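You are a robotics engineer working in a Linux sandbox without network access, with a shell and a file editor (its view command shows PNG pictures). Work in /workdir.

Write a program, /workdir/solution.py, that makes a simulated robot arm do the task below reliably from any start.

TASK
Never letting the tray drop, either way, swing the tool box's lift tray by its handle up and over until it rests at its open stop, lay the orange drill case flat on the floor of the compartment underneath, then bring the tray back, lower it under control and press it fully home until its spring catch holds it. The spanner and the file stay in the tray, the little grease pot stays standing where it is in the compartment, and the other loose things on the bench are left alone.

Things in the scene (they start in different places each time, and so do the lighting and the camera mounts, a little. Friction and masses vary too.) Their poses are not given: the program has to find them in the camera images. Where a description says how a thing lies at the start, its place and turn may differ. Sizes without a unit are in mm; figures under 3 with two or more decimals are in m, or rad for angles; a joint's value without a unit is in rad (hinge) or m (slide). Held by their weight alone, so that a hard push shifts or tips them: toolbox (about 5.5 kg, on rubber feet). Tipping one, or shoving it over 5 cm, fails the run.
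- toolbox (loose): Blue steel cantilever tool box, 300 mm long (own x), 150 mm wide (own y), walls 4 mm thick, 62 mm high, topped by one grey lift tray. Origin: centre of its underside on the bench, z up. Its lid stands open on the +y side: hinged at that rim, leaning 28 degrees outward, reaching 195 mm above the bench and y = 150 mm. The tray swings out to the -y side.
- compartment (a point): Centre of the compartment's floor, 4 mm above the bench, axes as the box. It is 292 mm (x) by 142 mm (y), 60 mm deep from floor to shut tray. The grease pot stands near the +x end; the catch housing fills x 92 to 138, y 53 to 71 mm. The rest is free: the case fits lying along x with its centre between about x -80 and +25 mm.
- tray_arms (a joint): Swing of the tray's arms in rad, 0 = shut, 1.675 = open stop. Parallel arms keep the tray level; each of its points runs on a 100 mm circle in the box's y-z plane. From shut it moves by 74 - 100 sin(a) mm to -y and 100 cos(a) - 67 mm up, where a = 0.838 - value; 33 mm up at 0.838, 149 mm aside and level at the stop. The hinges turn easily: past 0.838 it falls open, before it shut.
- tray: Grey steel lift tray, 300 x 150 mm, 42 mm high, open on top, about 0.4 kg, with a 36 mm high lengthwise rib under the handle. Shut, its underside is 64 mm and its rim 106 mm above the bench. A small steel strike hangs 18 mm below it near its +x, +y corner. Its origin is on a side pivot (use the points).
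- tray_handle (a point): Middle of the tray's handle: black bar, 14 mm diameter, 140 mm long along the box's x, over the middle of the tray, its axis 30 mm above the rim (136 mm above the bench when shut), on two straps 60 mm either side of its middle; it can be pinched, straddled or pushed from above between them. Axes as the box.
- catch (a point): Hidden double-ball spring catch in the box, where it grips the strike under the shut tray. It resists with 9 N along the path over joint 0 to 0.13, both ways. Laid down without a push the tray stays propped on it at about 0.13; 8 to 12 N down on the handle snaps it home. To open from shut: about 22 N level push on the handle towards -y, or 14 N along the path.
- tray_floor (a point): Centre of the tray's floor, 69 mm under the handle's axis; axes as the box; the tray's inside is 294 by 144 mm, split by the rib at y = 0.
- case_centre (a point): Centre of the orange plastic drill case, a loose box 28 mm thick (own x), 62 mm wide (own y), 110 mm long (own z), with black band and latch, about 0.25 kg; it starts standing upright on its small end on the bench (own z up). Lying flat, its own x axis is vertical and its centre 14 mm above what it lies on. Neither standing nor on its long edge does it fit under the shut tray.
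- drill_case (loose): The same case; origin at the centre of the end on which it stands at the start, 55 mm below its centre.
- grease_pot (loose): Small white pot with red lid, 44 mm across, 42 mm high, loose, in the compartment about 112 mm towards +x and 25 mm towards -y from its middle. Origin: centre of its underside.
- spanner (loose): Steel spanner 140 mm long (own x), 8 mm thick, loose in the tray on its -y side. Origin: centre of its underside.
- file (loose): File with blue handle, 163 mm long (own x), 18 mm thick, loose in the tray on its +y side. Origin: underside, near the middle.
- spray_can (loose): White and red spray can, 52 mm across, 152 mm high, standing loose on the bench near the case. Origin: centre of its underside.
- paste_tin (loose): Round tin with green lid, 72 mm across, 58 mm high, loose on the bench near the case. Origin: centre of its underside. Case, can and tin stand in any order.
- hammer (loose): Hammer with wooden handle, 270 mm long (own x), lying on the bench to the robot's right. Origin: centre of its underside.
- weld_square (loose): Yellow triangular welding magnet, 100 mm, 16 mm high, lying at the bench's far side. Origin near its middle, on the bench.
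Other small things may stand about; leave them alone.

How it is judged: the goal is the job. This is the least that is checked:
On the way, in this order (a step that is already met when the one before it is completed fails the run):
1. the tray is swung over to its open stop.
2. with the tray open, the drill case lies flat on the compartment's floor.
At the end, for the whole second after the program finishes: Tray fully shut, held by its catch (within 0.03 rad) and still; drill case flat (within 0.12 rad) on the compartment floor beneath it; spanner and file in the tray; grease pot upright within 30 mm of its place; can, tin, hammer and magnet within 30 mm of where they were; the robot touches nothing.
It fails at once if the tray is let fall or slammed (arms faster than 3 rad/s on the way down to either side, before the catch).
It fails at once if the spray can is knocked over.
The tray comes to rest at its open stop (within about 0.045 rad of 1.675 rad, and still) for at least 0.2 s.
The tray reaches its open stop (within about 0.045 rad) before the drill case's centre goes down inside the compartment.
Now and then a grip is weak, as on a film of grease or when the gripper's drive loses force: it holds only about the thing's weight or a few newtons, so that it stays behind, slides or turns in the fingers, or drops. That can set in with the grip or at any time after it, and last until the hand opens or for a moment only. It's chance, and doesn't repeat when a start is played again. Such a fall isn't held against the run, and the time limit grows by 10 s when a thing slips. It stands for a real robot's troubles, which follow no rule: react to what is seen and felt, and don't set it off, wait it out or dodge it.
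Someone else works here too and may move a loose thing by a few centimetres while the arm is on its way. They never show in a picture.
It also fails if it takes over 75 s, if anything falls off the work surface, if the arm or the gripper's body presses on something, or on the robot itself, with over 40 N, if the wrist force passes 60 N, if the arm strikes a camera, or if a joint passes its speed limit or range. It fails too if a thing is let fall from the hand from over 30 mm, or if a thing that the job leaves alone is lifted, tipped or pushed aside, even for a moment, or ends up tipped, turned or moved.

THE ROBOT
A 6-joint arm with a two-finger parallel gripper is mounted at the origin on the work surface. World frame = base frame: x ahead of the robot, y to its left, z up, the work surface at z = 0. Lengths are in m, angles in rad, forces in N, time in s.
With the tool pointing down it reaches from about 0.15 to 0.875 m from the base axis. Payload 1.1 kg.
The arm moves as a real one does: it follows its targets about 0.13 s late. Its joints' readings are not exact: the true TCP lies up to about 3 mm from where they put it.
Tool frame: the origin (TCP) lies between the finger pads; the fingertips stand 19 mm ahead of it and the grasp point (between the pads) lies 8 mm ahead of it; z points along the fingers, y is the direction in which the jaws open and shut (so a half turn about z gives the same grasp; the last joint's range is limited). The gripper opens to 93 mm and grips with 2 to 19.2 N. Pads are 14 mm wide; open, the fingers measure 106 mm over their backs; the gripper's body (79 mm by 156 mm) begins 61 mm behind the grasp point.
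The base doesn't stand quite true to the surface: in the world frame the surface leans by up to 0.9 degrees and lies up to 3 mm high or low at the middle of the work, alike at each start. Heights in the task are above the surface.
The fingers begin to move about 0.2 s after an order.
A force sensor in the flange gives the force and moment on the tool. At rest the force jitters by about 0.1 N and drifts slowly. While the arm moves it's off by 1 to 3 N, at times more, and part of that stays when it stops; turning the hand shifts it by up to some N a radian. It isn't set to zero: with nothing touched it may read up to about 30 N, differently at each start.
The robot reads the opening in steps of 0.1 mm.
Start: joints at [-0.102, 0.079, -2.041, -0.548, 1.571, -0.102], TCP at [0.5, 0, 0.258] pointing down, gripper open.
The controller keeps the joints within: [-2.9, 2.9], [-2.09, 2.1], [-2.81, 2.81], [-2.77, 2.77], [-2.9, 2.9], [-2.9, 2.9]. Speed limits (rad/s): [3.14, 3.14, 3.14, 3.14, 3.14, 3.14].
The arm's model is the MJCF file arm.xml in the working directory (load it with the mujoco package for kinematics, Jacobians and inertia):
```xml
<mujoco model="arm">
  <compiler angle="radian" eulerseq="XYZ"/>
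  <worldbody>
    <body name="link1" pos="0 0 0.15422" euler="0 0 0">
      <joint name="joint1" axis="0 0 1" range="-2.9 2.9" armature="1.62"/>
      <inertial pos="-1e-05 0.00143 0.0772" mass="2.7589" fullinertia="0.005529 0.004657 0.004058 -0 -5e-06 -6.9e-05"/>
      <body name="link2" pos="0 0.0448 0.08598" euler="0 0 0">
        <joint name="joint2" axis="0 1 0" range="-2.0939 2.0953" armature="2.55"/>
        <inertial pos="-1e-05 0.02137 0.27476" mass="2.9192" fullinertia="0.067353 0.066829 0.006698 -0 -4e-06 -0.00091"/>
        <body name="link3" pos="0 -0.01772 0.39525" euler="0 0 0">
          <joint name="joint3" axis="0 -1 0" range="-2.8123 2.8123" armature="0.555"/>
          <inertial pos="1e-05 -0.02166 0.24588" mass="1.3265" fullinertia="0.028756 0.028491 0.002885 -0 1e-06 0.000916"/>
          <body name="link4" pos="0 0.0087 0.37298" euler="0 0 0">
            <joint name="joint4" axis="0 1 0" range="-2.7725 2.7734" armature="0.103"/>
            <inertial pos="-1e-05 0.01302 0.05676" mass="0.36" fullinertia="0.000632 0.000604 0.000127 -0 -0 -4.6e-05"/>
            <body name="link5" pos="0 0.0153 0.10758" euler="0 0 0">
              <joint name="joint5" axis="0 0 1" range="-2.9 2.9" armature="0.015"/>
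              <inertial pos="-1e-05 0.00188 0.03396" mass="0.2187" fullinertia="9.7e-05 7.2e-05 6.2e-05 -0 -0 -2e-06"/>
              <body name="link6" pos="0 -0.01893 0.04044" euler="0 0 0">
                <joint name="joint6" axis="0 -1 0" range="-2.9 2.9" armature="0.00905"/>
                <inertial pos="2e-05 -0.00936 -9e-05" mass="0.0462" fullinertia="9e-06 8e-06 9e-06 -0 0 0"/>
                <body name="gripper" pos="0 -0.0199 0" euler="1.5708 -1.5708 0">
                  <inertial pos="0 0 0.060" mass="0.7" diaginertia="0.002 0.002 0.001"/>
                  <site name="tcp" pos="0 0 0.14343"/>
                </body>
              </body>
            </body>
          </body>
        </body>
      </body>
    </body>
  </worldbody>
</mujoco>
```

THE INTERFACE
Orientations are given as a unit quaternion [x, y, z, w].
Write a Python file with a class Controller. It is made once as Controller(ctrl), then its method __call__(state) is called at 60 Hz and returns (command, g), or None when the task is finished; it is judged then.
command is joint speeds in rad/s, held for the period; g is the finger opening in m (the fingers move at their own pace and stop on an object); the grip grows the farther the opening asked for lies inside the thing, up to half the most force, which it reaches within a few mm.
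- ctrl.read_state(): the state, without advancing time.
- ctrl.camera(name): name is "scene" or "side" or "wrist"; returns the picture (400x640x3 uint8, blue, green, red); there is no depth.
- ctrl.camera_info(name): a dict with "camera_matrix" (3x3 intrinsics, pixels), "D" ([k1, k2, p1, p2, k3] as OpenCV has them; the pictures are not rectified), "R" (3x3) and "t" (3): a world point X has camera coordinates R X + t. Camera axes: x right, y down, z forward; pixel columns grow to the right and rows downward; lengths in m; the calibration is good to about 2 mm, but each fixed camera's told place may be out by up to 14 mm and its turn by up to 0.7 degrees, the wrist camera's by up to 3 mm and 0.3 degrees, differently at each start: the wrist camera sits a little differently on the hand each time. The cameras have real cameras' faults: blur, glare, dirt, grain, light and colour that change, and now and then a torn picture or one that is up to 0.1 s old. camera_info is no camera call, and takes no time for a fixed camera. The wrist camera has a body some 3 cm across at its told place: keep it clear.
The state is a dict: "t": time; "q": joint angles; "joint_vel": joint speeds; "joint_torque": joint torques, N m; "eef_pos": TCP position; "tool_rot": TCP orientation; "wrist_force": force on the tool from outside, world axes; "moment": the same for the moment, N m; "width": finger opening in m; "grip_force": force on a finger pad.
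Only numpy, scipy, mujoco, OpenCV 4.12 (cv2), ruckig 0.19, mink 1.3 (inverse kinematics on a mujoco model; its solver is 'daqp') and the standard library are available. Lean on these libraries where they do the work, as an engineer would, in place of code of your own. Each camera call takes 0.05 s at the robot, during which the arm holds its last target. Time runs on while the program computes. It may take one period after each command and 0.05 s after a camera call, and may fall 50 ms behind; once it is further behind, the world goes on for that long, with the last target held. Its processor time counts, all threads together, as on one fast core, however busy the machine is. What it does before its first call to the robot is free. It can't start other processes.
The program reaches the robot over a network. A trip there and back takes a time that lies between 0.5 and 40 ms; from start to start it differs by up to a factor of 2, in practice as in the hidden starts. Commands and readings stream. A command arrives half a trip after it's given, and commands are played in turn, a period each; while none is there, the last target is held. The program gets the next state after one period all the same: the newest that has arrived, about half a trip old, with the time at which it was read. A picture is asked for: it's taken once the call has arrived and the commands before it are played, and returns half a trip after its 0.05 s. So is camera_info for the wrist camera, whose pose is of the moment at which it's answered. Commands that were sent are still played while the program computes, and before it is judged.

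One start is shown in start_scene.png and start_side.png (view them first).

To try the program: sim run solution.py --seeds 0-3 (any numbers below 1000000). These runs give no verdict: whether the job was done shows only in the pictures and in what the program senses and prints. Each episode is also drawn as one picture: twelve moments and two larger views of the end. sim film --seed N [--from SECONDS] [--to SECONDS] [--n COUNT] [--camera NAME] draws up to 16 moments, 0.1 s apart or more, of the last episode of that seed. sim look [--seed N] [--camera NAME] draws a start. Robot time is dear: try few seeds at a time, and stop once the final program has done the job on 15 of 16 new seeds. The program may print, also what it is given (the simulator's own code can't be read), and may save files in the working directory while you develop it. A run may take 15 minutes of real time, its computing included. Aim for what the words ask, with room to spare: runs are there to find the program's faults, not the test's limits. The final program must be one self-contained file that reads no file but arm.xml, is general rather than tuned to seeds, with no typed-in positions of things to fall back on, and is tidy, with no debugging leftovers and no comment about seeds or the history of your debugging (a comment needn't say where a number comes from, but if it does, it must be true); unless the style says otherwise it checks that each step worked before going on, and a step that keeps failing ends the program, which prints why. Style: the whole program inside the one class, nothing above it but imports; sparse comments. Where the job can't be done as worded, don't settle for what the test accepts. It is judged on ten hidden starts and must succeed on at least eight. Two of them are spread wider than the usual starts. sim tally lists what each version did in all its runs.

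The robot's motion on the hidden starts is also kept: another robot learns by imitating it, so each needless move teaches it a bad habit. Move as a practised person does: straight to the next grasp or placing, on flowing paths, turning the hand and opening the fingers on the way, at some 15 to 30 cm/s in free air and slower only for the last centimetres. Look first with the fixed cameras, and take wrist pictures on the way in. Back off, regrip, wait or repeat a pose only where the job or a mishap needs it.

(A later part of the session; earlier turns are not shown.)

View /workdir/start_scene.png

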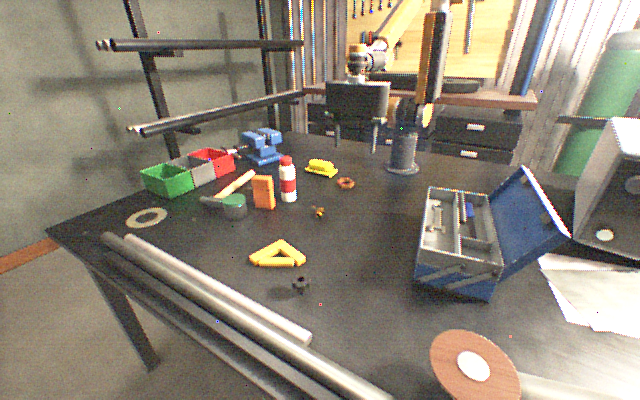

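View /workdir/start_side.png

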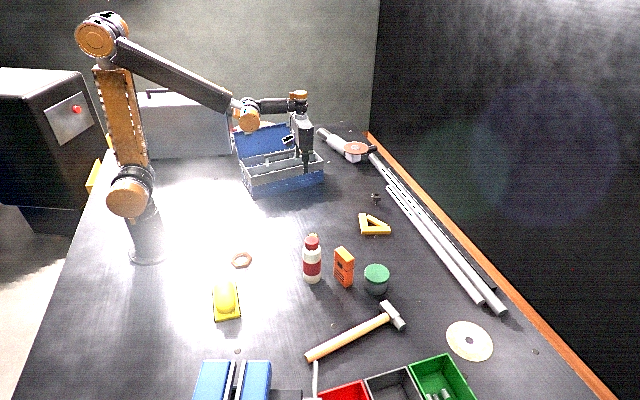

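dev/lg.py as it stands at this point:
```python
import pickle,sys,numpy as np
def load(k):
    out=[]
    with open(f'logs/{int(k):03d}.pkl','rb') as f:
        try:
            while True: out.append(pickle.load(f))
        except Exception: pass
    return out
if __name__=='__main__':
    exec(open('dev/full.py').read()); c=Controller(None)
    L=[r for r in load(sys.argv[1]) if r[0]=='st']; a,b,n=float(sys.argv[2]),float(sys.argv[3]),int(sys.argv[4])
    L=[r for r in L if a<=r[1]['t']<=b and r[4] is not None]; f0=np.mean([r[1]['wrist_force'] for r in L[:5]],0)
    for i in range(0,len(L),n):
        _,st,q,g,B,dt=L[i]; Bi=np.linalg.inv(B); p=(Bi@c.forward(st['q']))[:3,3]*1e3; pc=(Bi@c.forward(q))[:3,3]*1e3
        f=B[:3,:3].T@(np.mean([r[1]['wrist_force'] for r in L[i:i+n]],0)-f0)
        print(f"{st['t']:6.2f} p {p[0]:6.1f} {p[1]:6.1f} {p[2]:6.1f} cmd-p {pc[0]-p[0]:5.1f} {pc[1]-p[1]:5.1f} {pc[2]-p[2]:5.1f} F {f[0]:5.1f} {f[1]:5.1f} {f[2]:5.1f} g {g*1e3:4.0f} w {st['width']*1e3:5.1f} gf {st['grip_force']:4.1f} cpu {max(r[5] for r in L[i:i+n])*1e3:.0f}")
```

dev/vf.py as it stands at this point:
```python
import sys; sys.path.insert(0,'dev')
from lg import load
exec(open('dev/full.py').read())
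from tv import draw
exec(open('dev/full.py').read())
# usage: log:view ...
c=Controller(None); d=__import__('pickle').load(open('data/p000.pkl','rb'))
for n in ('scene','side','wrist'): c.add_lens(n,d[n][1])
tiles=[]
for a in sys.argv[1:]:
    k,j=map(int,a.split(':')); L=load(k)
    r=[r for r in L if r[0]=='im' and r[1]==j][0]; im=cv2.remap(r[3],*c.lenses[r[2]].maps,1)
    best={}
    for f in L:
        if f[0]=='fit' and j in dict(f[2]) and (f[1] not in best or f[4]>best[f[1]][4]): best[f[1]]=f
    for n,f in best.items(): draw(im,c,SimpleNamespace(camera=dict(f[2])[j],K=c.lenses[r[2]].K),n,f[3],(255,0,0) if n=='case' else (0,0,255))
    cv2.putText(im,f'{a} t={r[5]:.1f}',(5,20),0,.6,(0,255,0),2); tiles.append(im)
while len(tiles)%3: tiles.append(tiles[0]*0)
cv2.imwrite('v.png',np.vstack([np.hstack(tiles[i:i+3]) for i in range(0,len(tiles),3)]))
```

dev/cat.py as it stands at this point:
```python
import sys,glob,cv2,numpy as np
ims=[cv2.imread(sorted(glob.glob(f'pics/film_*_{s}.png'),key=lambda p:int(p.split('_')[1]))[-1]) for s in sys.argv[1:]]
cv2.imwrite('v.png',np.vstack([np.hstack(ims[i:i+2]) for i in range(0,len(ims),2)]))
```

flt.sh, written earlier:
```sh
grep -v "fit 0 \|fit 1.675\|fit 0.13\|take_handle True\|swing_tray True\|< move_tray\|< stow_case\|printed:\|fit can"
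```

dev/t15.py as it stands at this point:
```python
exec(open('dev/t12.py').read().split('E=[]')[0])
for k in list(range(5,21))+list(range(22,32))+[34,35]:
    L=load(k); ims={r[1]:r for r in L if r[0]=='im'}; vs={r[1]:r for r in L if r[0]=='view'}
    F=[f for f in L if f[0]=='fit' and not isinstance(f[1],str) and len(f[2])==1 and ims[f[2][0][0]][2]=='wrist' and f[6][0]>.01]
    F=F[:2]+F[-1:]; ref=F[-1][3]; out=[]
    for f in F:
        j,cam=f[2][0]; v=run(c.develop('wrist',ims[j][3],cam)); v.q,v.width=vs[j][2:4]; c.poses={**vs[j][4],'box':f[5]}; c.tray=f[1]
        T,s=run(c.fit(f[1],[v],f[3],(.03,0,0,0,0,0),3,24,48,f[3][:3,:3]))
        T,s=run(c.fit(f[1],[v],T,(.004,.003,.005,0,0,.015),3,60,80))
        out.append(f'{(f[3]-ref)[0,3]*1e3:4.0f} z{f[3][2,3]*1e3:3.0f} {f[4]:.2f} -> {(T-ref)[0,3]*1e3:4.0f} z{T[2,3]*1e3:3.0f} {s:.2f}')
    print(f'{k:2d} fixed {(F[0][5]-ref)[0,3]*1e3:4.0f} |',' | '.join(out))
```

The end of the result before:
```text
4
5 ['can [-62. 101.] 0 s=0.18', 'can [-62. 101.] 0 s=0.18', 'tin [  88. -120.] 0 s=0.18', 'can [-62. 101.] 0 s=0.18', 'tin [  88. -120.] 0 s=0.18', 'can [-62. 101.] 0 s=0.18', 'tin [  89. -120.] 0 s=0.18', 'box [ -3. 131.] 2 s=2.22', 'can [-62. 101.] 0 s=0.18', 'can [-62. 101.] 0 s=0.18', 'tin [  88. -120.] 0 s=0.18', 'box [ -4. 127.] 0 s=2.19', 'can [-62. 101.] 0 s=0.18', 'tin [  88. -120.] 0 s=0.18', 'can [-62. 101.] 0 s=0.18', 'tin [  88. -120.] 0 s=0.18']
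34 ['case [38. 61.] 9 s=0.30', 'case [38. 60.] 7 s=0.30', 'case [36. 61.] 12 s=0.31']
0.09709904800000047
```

```bash
cd /workdir && python - <<'E'
import sys; sys.path.insert(0,'dev')
from lg import load
import numpy as np
L=load(5)
print([(r[1],r[2]) for r in L if r[0]=='im'][:8])
for f in [f for f in L if f[0]=='fit' and (isinstance(f[1],str) or f[6][0]>.1)][:12]: print(f[1],[j for j,_ in f[2]],np.round(f[3][:3,3]*1e3),round(f[4],2))
E
OPENBLAS_NUM_THREADS=1 python dev/vf.py 5:0 5:1 5:2 5:4 5:5 5:6
```

View /workdir/v.png

```text
[(0, 'scene'), (1, 'side'), (2, 'wrist'), (3, 'wrist'), (4, 'scene'), (5, 'side'), (6, 'wrist')]
0 [0, 1] [554.  97.   0.] 3.56
case [0, 1] [ 601. -335.   51.] 0.43
can [0, 1] [ 525. -310.   -4.] 0.26
tin [0, 1] [ 442. -243.   -4.] 0.15
can [4, 5] [ 534. -305.   -4.] 0.26
tin [4, 5] [ 451. -236.   -4.] 0.17
case [4, 5] [ 606. -345.   51.] 0.39
case [6] [ 608. -336.   56.] 0.57
can [6] [ 509. -273.   -4.] 0.01
tin [6] [ 446. -250.   -4.] 0.04
```

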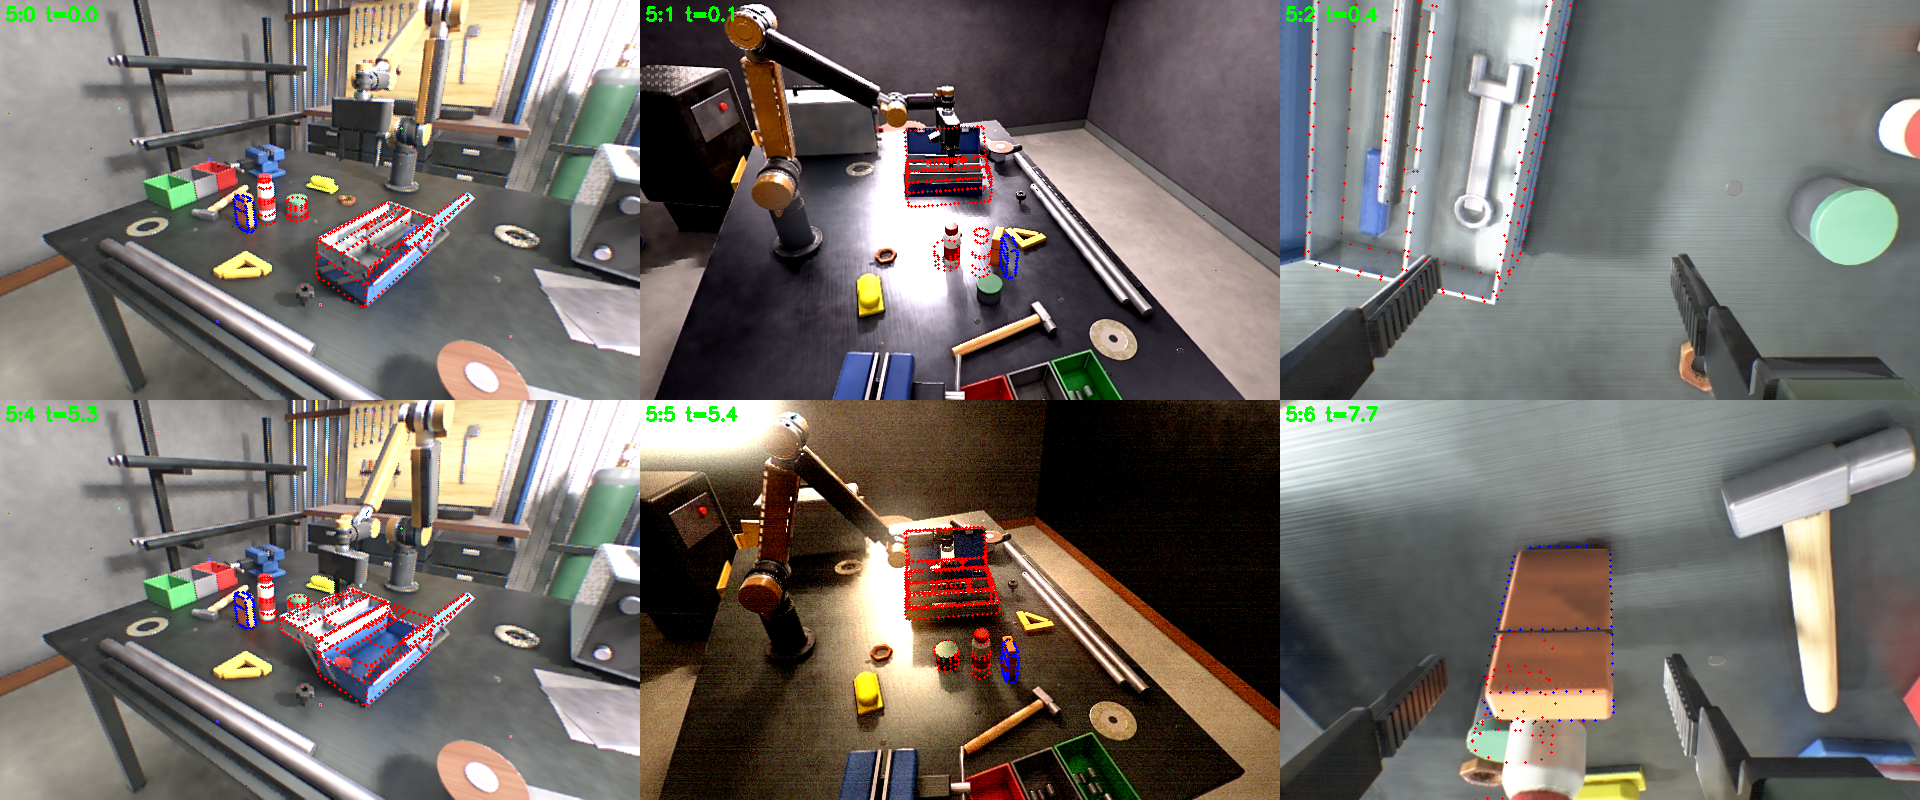

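```bash
cd /workdir && cp dev/full.py solution.py && md5sum solution.py && sim run solution.py --seeds 124-127 | grep -v drawn; python dev/cat.py 124 125; cp v.png v1.png; python dev/cat.py 126 127
```

View /workdir/v1.png

View /workdir/v.png

```text
fa32bf0ada111968bc6de7dac450e436  solution.py
seed 124: ran (23.8 s)
  peaks (forces smoothed over 0.04 s; joint_speed as a share of its limit): {'wrist_N': 20.44, 'joint_speed': 0.6}
seed 125: ran (24.4 s)
  peaks (forces smoothed over 0.04 s; joint_speed as a share of its limit): {'wrist_N': 22.56, 'joint_speed': 0.61}; upsets: ['drill_case was moved 32 mm at 8.2 s']
seed 126: ran (40.69 s)
  peaks (forces smoothed over 0.04 s; joint_speed as a share of its limit): {'wrist_N': 20.62, 'joint_speed': 0.55}; upsets: ['drill_case was moved 18 mm at 7.6 s']
seed 127: ran (23.42 s)
  peaks (forces smoothed over 0.04 s; joint_speed as a share of its limit): {'wrist_N': 21.39, 'joint_speed': 0.58}
4 run
```

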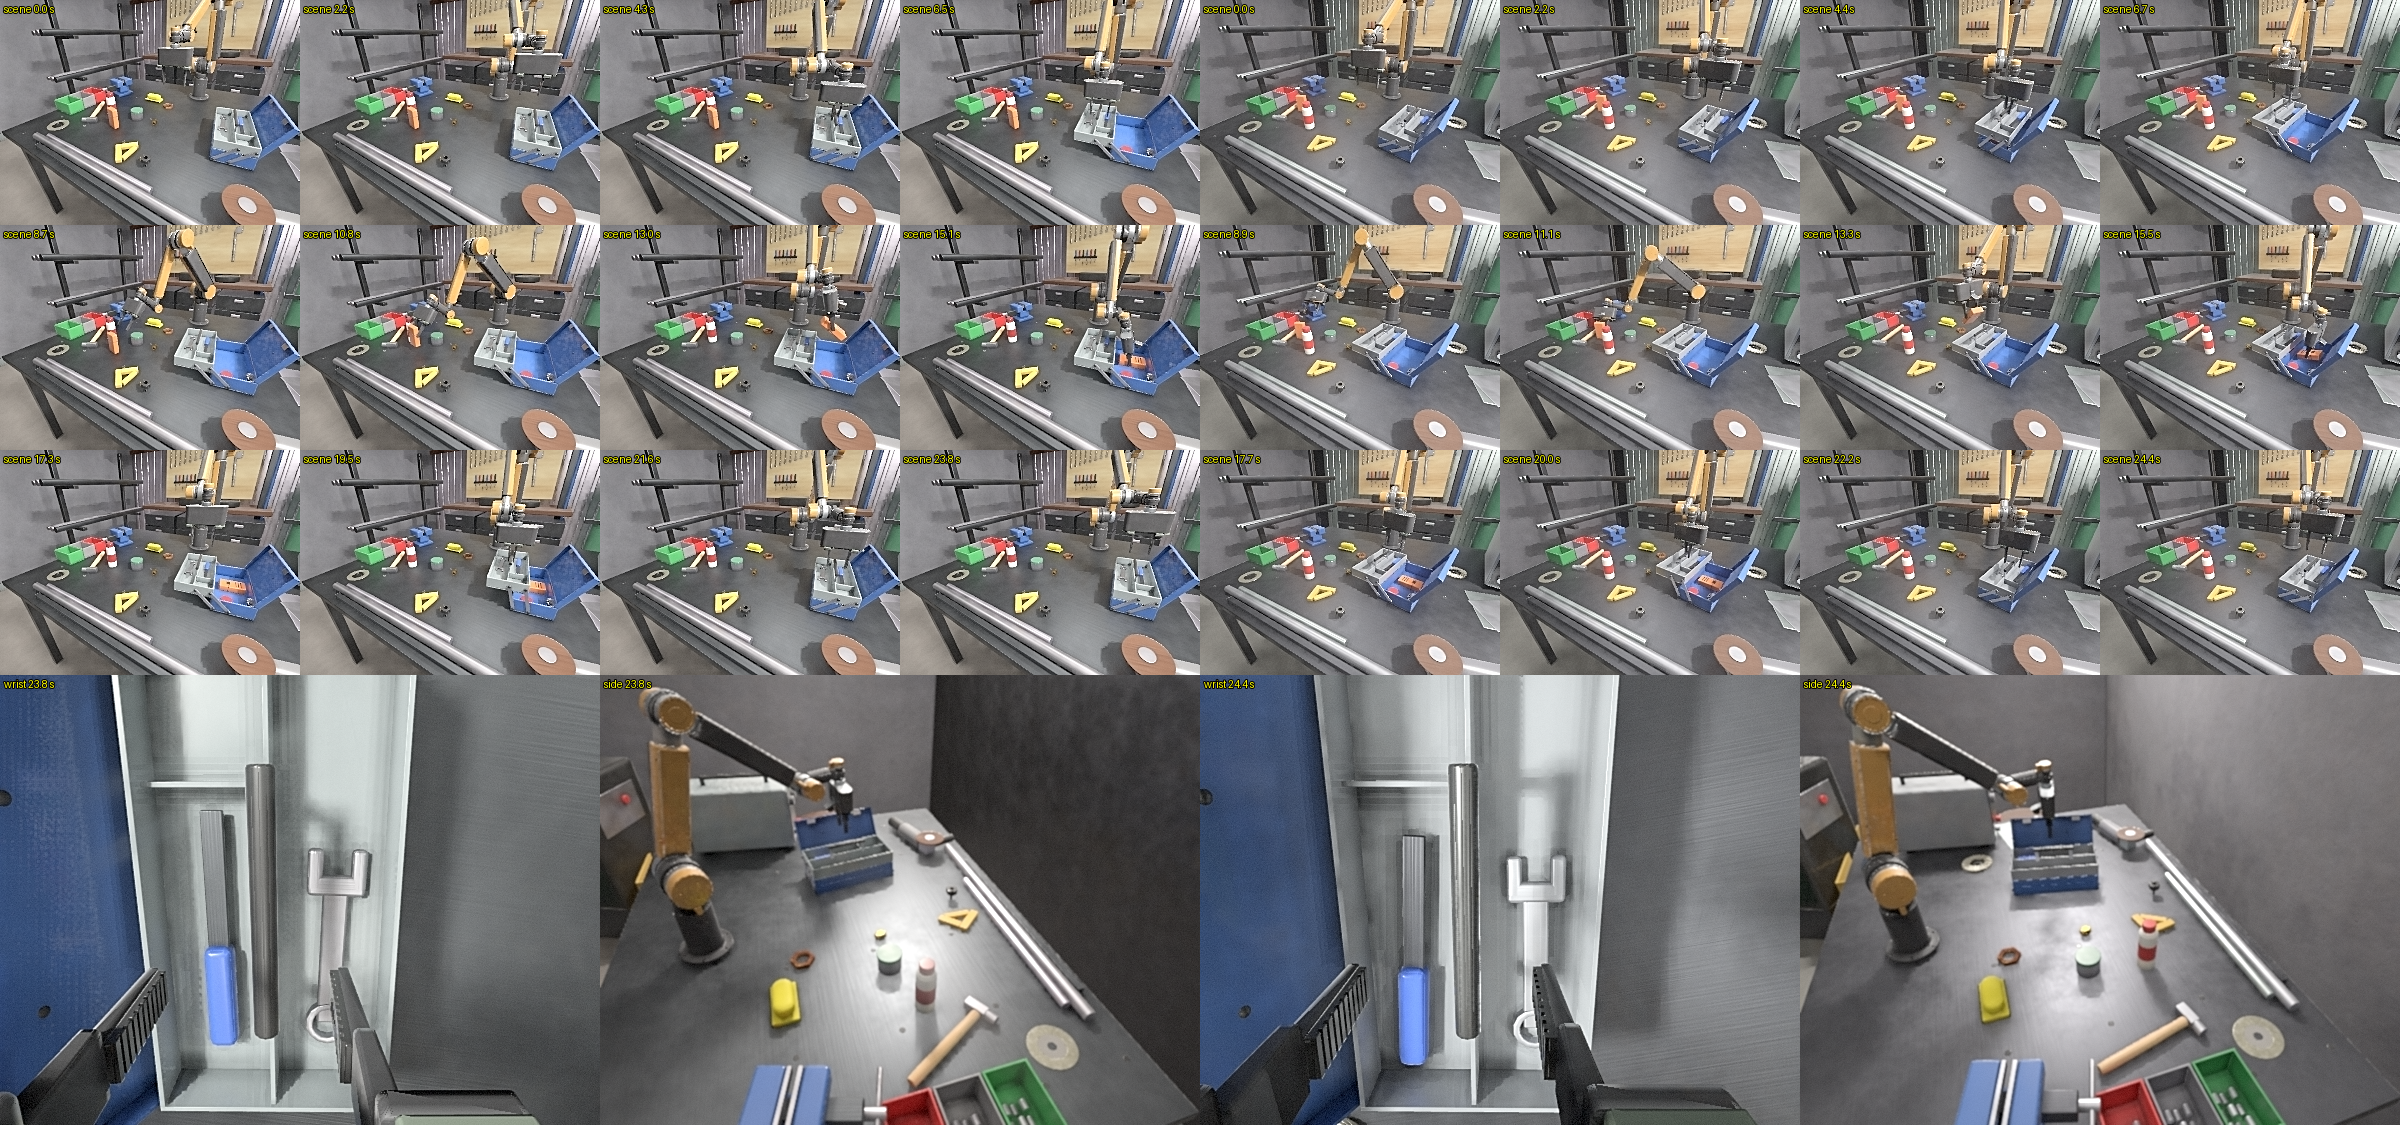

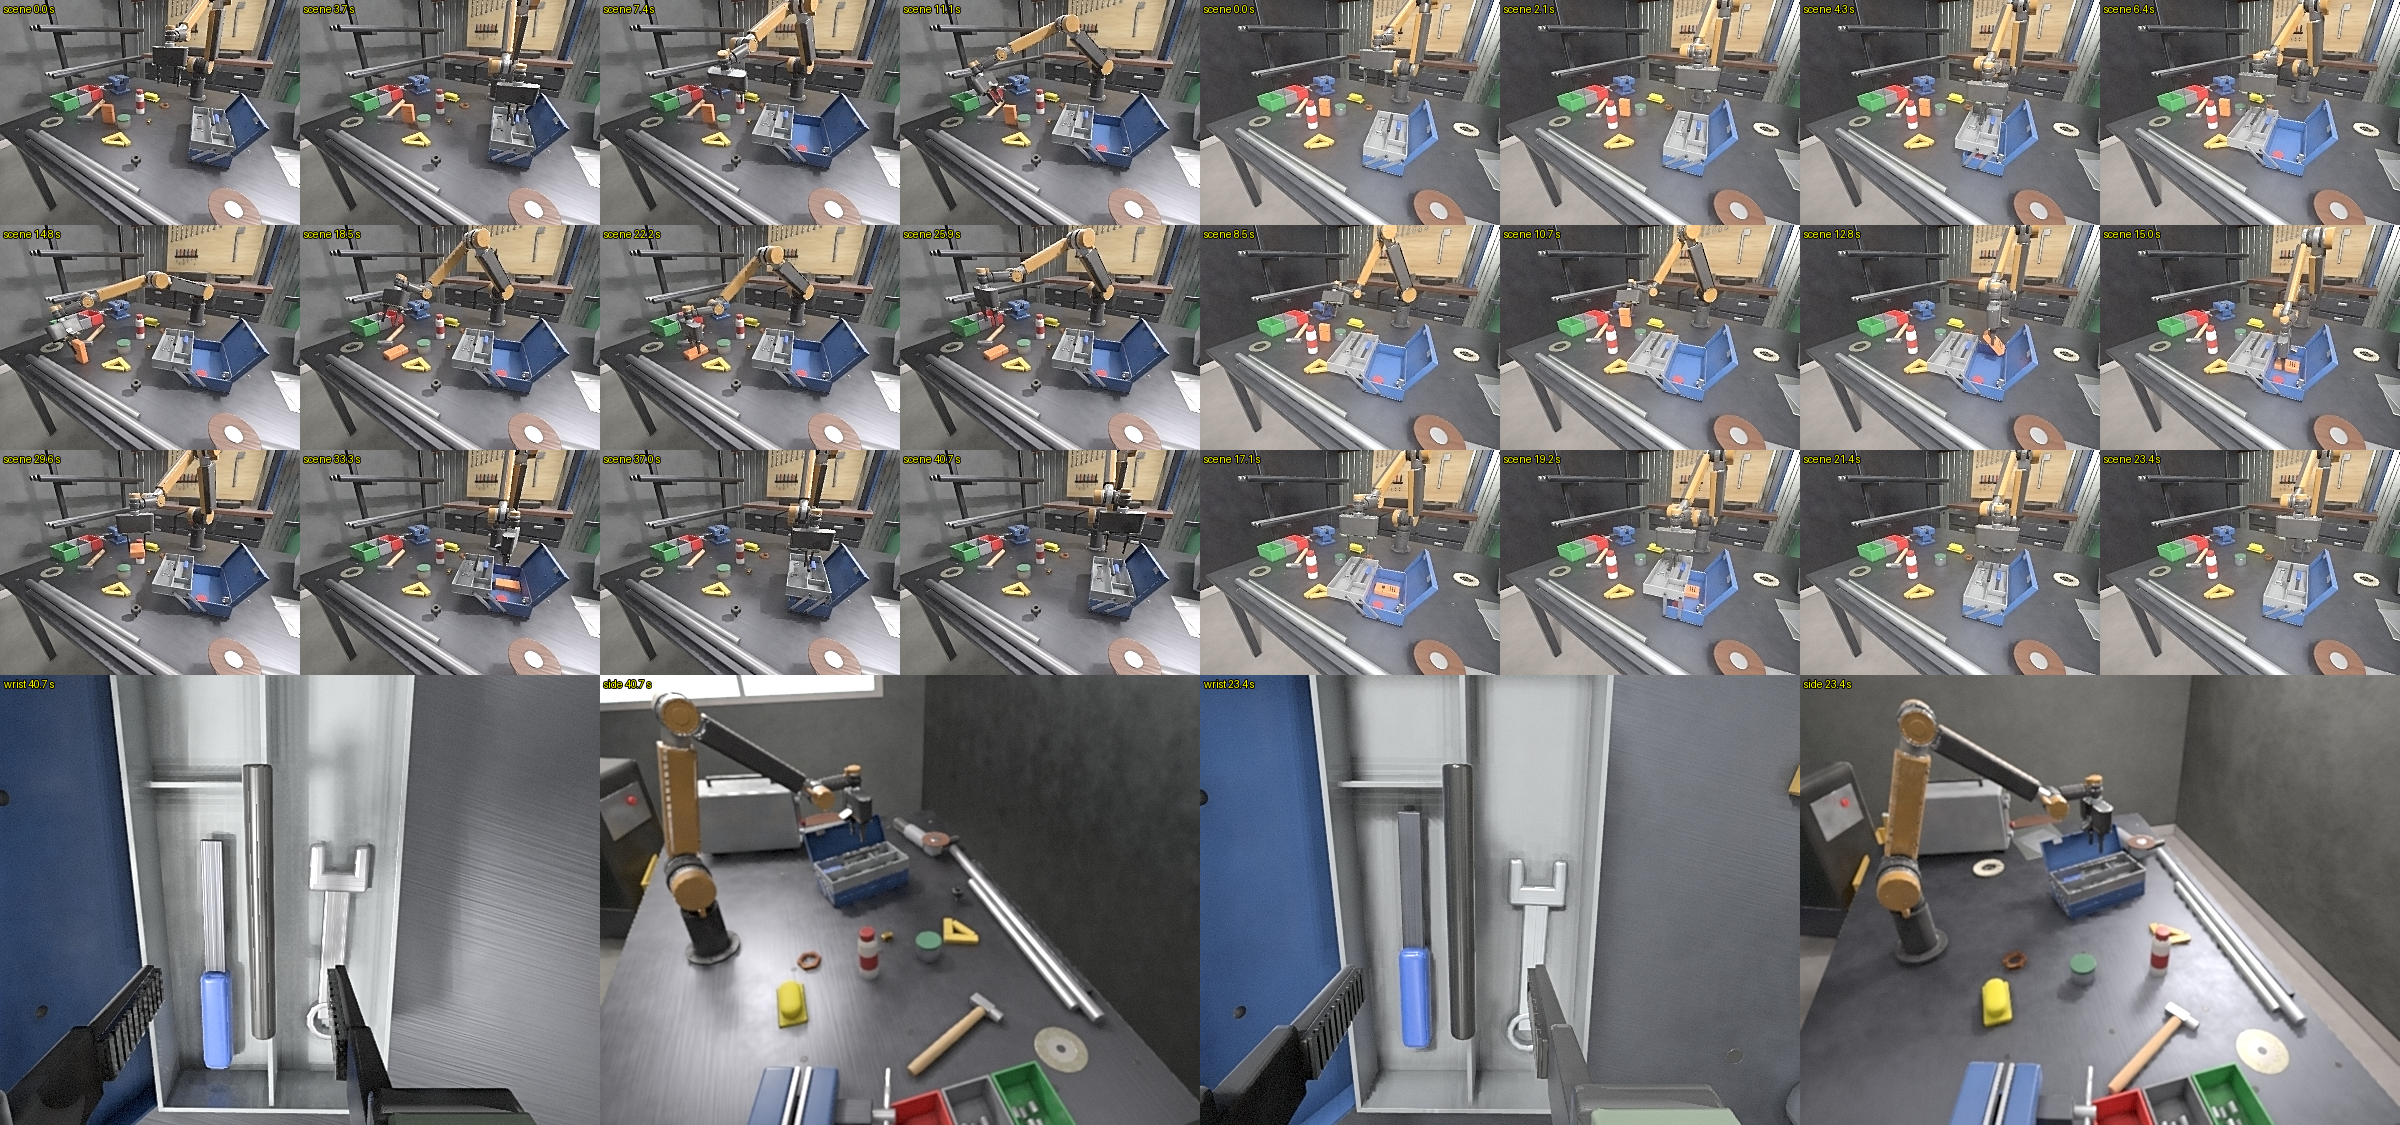

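```bash
cd /workdir && sim film --seed 126 --from 8.2 --to 16 --n 16 --camera wrist; sim film --seed 126 --from 8.2 --to 16 --n 16 --camera side; sim tally | tail -3;  sim run dbg.py --seeds 126 > out.txt; sh dev/flt.sh < out.txt | head -40; ls -t pics/part* | head -2
```

```text
picture: /workdir/pics/part_1_126.png
picture: /workdir/pics/part_2_126.png
version 20, dbg.py: 3 runs, on seeds 105,114,123; peak wrist force 19 N, highest fall 0 mm, largest shift of a thing to be left alone 0 mm
version 21, solution.py: 8 runs, on seeds 116-123; peak wrist force 22 N, highest fall 0 mm, largest shift of a thing to be left alone 0 mm
version 22, solution.py as it stands: 4 runs, on seeds 124-127; peak wrist force 23 N, highest fall 0 mm, largest shift of a thing to be left alone 0 mm
seed 126: ran (32.05 s)
  peaks (forces smoothed over 0.04 s; joint_speed as a share of its limit): {'wrist_N': 20.33, 'joint_speed': 0.58}; upsets: ['drill_case was moved 18 mm at 7.6 s']
    LOG 39
    6.24 fit case ['scene4', 'side5'] p=[ 618 -302   55] rv=[ 0.   0.  20.7] d=[ 7 -7  0] s=0.89
    6.39 plan 1 [-0.604  -0.2198 -0.766 ] (0, 0.013) 0.0081 1.7912 0
    8.43 fit case ['wrist6'] p=[ 619 -284   58] rv=[ 0.  0. 20.] d=[ 1 18  3] s=0.59
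    8.47 < pick changed
    9.38 < plan_move_aside 
    9.38 plan 0 [ 0.  0. -1.] (0, 0.009) 0.025 0.1944 0
    10.88 fit case ['wrist9'] p=[ 618 -287   58] rv=[ 0.   0.  21.3] d=[-1 -2  0] s=0.22
    12.33 < pick held
    13.67 fit case ['wrist10'] p=[ 762 -316  136] rv=[-2.  -0.2  0.9] d=[ 0  5 -3] s=0.79
    13.72 fit case ['wrist10'] p=[ 764 -314  131] rv=[-2.7 -0.3  0.9] d=[ 2  6 -7] s=0.80
    14.88 < put_down True
    14.97 plan 1 [ 0.5    0.    -0.866] (0, 0.013) 0.0159 1.748 0
    16.73 fit case ['wrist11'] p=[ 782 -318   52] rv=[0.  0.  1.6] d=[ 4  4 -3] s=0.31
    18.22 < pick held
    21.63 fit case ['wrist12'] p=[472 213 147] rv=[ 22.8  29.9 -70.5] d=[ 3 -4  3] s=0.78
    21.67 fit case ['wrist12'] p=[470 220 152] rv=[ 29.   38.3 -69. ] d=[0 2 9] s=0.78
    23.88 < put_down True
    25.84 fit case ['wrist13'] p=[475 193  11] rv=[-57.2 -76.2 -57.2] d=[  3 -10  -4] s=0.17
    25.86 fit case ['wrist13'] p=[466 200  -1] rv=[-59.9 -78.8 -56.7] d=[ -9   7 -12] s=0.19
    25.86 < lies_flat True
seed 126 drawn, picture: /workdir/pics/film_82_126.png
1 run
pics/part_2_126.png
pics/part_1_126.png
```

View /workdir/pics/part_2_126.png

View /workdir/pics/part_1_126.png

```bash
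cd /workdir && cat > dev/t23.py <<'E'
exec(open('dev/t12.py').read().split('E=[]')[0])
L=load(39); vs={r[1]:r for r in L if r[0]=='view'}
for j in (6,7):
    c.poses=dict(vs[j][4]); c.tray=1.675; c.halt(vs[j][2])
    print({n:np.round(T[:3,3]*1e3) for n,T in c.poses.items()})
    for o in run(c.grasps((1,),range(-60,61,10),(0,.015),(.013,))):
        l=c.plan_laying(o.load,o.qs[0]); print(np.round(o.grasp[:3,2],2),'x',np.round(o.grasp[:3,0],1),o.style[3],f'room {o.room*1e3:.0f} cost {o.cost:.2f}',l and f'lay {l.cost:.2f} {l.room*1e3:.0f}',np.round(o.qs[0],2))
for f in L:
    if f[0]=='fit' and f[1] in('can','tin'): print(f[1],[j for j,_ in f[2]],np.round(f[3][:3,3]*1e3),round(f[4],2))
E
OPENBLAS_NUM_THREADS=1 python dev/t23.py
```

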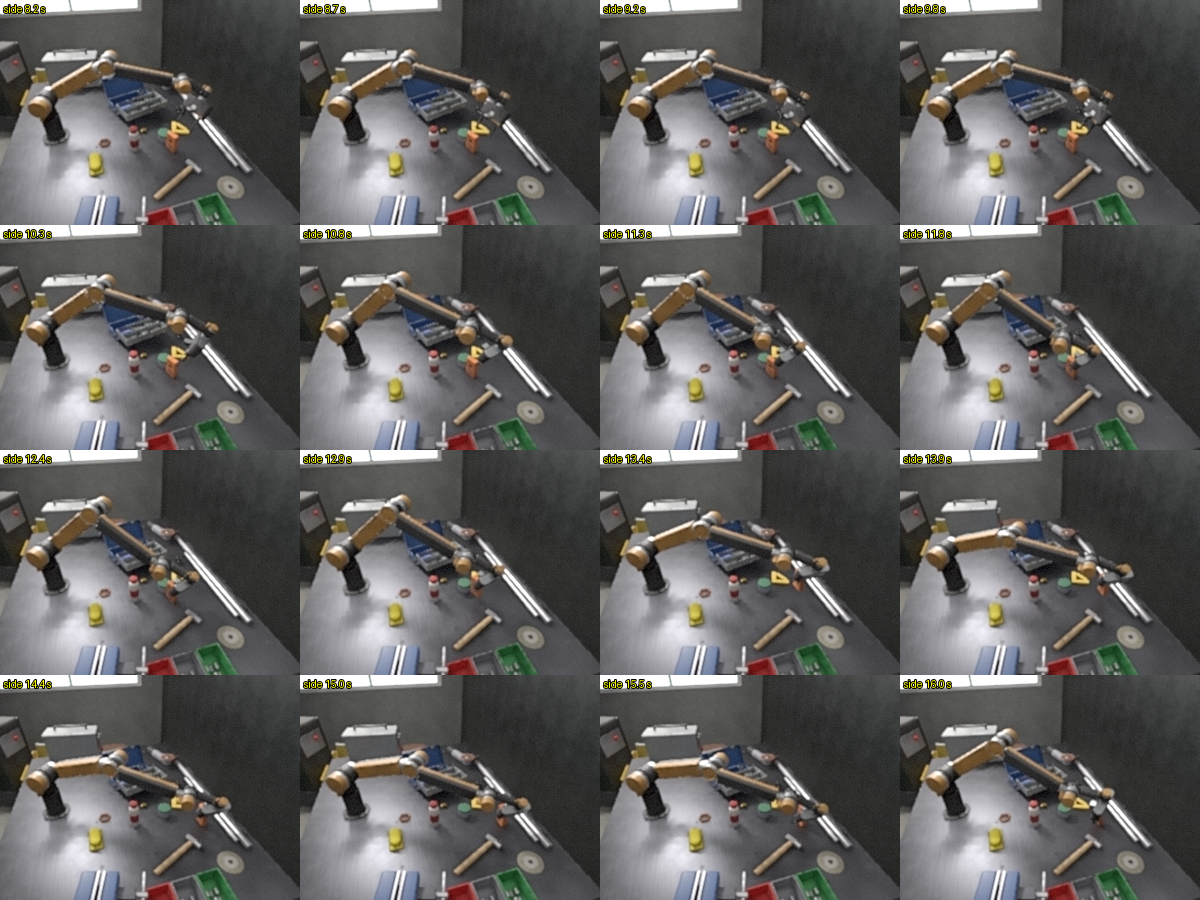

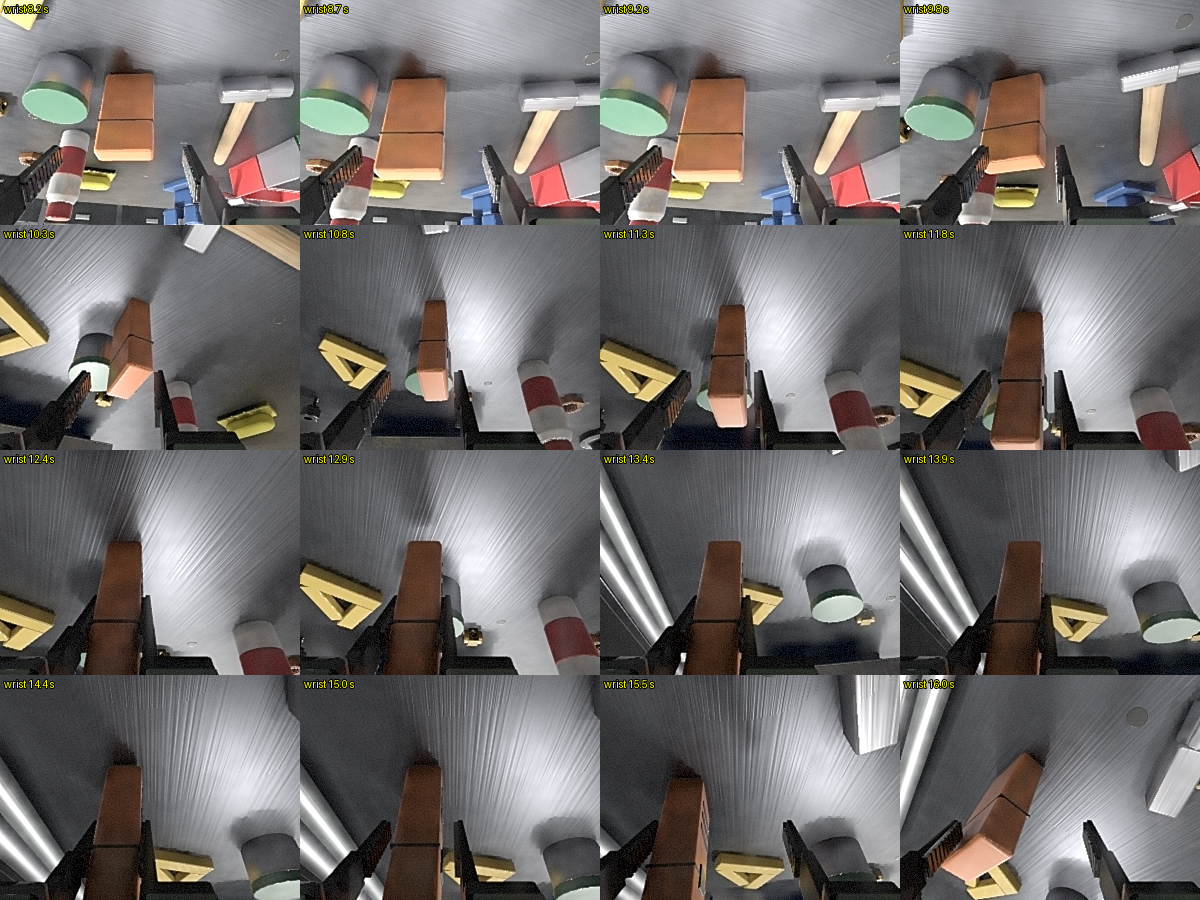

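```text
{'box': array([500., 212.,  -3.]), 'case': array([ 618., -302.,   55.]), 'can': array([ 421., -227.,    0.]), 'tin': array([ 603., -201.,    0.])}
[-0.6  -0.22 -0.77] x [ 0.7  0.3 -0.6] 0 room 8 cost 0.42 lay 1.29 17 [-0.4   0.98 -1.09  0.04  1.12 -0.62]
[-0.6  -0.22 -0.77] x [ 0.7  0.3 -0.6] 0.015 room 10 cost 0.55 lay 1.49 12 [-0.4   0.96 -1.09  0.07  1.12 -0.62]
[-0.47 -0.17 -0.87] x [ 0.8  0.3 -0.5] 0 room 8 cost 0.44 lay 1.53 11 [-0.43  0.91 -1.24 -0.19  1.21 -0.7 ]
[-0.47 -0.17 -0.87] x [ 0.8  0.3 -0.5] 0.015 room 9 cost 0.58 lay 2.13 11 [-0.43  0.89 -1.24 -0.17  1.21 -0.7 ]
[-0.32 -0.12 -0.94] x [ 0.9  0.3 -0.3] 0 room 9 cost 0.46 lay 2.24 8 [-0.46  0.86 -1.38 -0.42  1.32 -0.77]
[-0.32 -0.12 -0.94] x [ 0.9  0.3 -0.3] 0.015 room 10 cost 0.61 lay 2.88 10 [-0.46  0.83 -1.37 -0.39  1.32 -0.77]
[-0.16 -0.06 -0.98] x [ 0.9  0.3 -0.2] 0 room 9 cost 0.48 lay 3.22 11 [-0.49  0.82 -1.49 -0.62  1.44 -0.83]
[-0.16 -0.06 -0.98] x [ 0.9  0.3 -0.2] 0.015 room 10 cost 0.64 lay 3.63 8 [-0.49  0.79 -1.49 -0.59  1.44 -0.83]
[ 0.  0. -1.] x [0.9 0.3 0. ] 0 room 10 cost 0.49 lay 3.48 7 [-0.53  0.8  -1.59 -0.82  1.57 -0.88]
[ 0.  0. -1.] x [0.9 0.3 0. ] 0.015 room 10 cost 0.66 lay 4.08 7 [-0.53  0.77 -1.59 -0.79  1.57 -0.88]
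[ 0.16  0.06 -0.98] x [0.9 0.3 0.2] 0 room 10 cost 0.51 lay 2.59 9 [-0.57  0.79 -1.67 -1.    1.71 -0.91]
[ 0.16  0.06 -0.98] x [0.9 0.3 0.2] 0.015 room 10 cost 0.68 lay 3.24 11 [-0.57  0.76 -1.67 -0.97  1.71 -0.91]
[ 0.32  0.12 -0.94] x [0.9 0.3 0.3] 0 room 5 cost 0.83 lay 1.85 10 [-0.61  0.81 -1.74 -1.18  1.86 -0.93]
[ 0.32  0.12 -0.94] x [0.9 0.3 0.3] 0.015 room 11 cost 0.69 lay 2.46 14 [-0.61  0.78 -1.74 -1.15  1.86 -0.93]
[ 0.32  0.12 -0.94] x [-0.9 -0.3 -0.3] 0 room 5 cost 1.01 lay 2.01 8 [-0.61  0.81 -1.74 -1.18  1.86  2.21]
[ 0.32  0.12 -0.94] x [-0.9 -0.3 -0.3] 0.015 room 11 cost 0.87 lay 2.66 10 [-0.61  0.78 -1.74 -1.15  1.86  2.21]
[ 0.16  0.06 -0.98] x [-0.9 -0.3 -0.2] 0 room 10 cost 0.72 lay 2.98 11 [-0.57  0.79 -1.67 -1.    1.71  2.23]
[ 0.16  0.06 -0.98] x [-0.9 -0.3 -0.2] 0.015 room 10 cost 0.89 lay 3.39 8 [-0.57  0.76 -1.67 -0.97  1.71  2.23]
[ 0.  0. -1.] x [-0.9 -0.3 -0. ] 0 room 10 cost 0.73 lay 3.22 7 [-0.53  0.8  -1.59 -0.82  1.57  2.26]
[ 0.  0. -1.] x [-0.9 -0.3 -0. ] 0.015 room 10 cost 0.91 lay 3.84 7 [-0.53  0.77 -1.59 -0.79  1.57  2.26]
[-0.16 -0.06 -0.98] x [-0.9 -0.3  0.2] 0 room 9 cost 0.76 lay 2.33 9 [-0.49  0.82 -1.49 -0.62  1.44  2.31]
[-0.16 -0.06 -0.98] x [-0.9 -0.3  0.2] 0.015 room 10 cost 0.92 lay 2.98 11 [-0.49  0.79 -1.49 -0.59  1.44  2.31]
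[-0.32 -0.12 -0.94] x [-0.9 -0.3  0.3] 0 room 9 cost 0.78 lay 1.59 10 [-0.46  0.86 -1.38 -0.42  1.32  2.37]
[-0.32 -0.12 -0.94] x [-0.9 -0.3  0.3] 0.015 room 10 cost 0.93 lay 2.19 14 [-0.46  0.83 -1.37 -0.39  1.32  2.37]
[-0.47 -0.17 -0.87] x [-0.8 -0.3  0.5] 0 room 8 cost 0.81 lay 1.25 11 [-0.43  0.91 -1.24 -0.19  1.21  2.44]
[-0.47 -0.17 -0.87] x [-0.8 -0.3  0.5] 0.015 room 9 cost 0.95 lay 1.45 16 [-0.43  0.89 -1.24 -0.17  1.21  2.44]
[-0.6  -0.22 -0.77] x [-0.7 -0.3  0.6] 0 room 8 cost 0.99 lay 1.11 11 [-0.4   0.98 -1.09  0.04  1.12  2.52]
[-0.6  -0.22 -0.77] x [-0.7 -0.3  0.6] 0.015 room 10 cost 1.12 lay 1.13 16 [-0.4   0.96 -1.09  0.07  1.12  2.52]
{'box': array([500., 212.,  -3.]), 'case': array([ 619., -284.,   58.]), 'can': array([ 433., -226.,    0.]), 'tin': array([ 602., -203.,    0.])}
[-0.16 -0.06 -0.98] x [ 0.9  0.3 -0.2] 0.015 room -2 cost 1.76 lay 3.63 8 [-0.47  0.77 -1.51 -0.6   1.44 -0.81]
[ 0.  0. -1.] x [0.9 0.3 0. ] 0.015 room -1 cost 1.66 lay 4.09 7 [-0.51  0.75 -1.61 -0.79  1.57 -0.86]
[ 0.16  0.06 -0.98] x [0.9 0.3 0.2] 0.015 room -2 cost 1.81 lay 3.24 11 [-0.55  0.75 -1.7  -0.99  1.71 -0.89]
[ 0.16  0.06 -0.98] x [-0.9 -0.3 -0.2] 0.015 room -2 cost 2.05 lay 3.39 8 [-0.55  0.75 -1.7  -0.99  1.71  2.25]
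[ 0.  0. -1.] x [-0.9 -0.3 -0. ] 0.015 room -1 cost 1.92 lay 3.83 7 [-0.51  0.75 -1.61 -0.79  1.57  2.29]
[-0.16 -0.06 -0.98] x [-0.9 -0.3  0.2] 0.015 room -2 cost 2.07 lay 2.97 11 [-0.47  0.77 -1.51 -0.6   1.44  2.33]
can [0, 1] [ 414. -221.    0.] 0.4
tin [0, 1] [ 598. -192.    0.] 0.41
can [4, 5] [ 421. -227.    0.] 0.49
tin [4, 5] [ 603. -201.    0.] 0.41
can [6] [ 433. -226.    0.] 0.13
tin [6] [ 602. -203.    0.] 0.21
can [9] [ 422. -226.    0.] 0.09
tin [9] [ 603. -198.    0.] 0.07
can [11] [ 433. -226.    0.] 0.0
tin [11] [ 629. -221.    0.] 0.0
```

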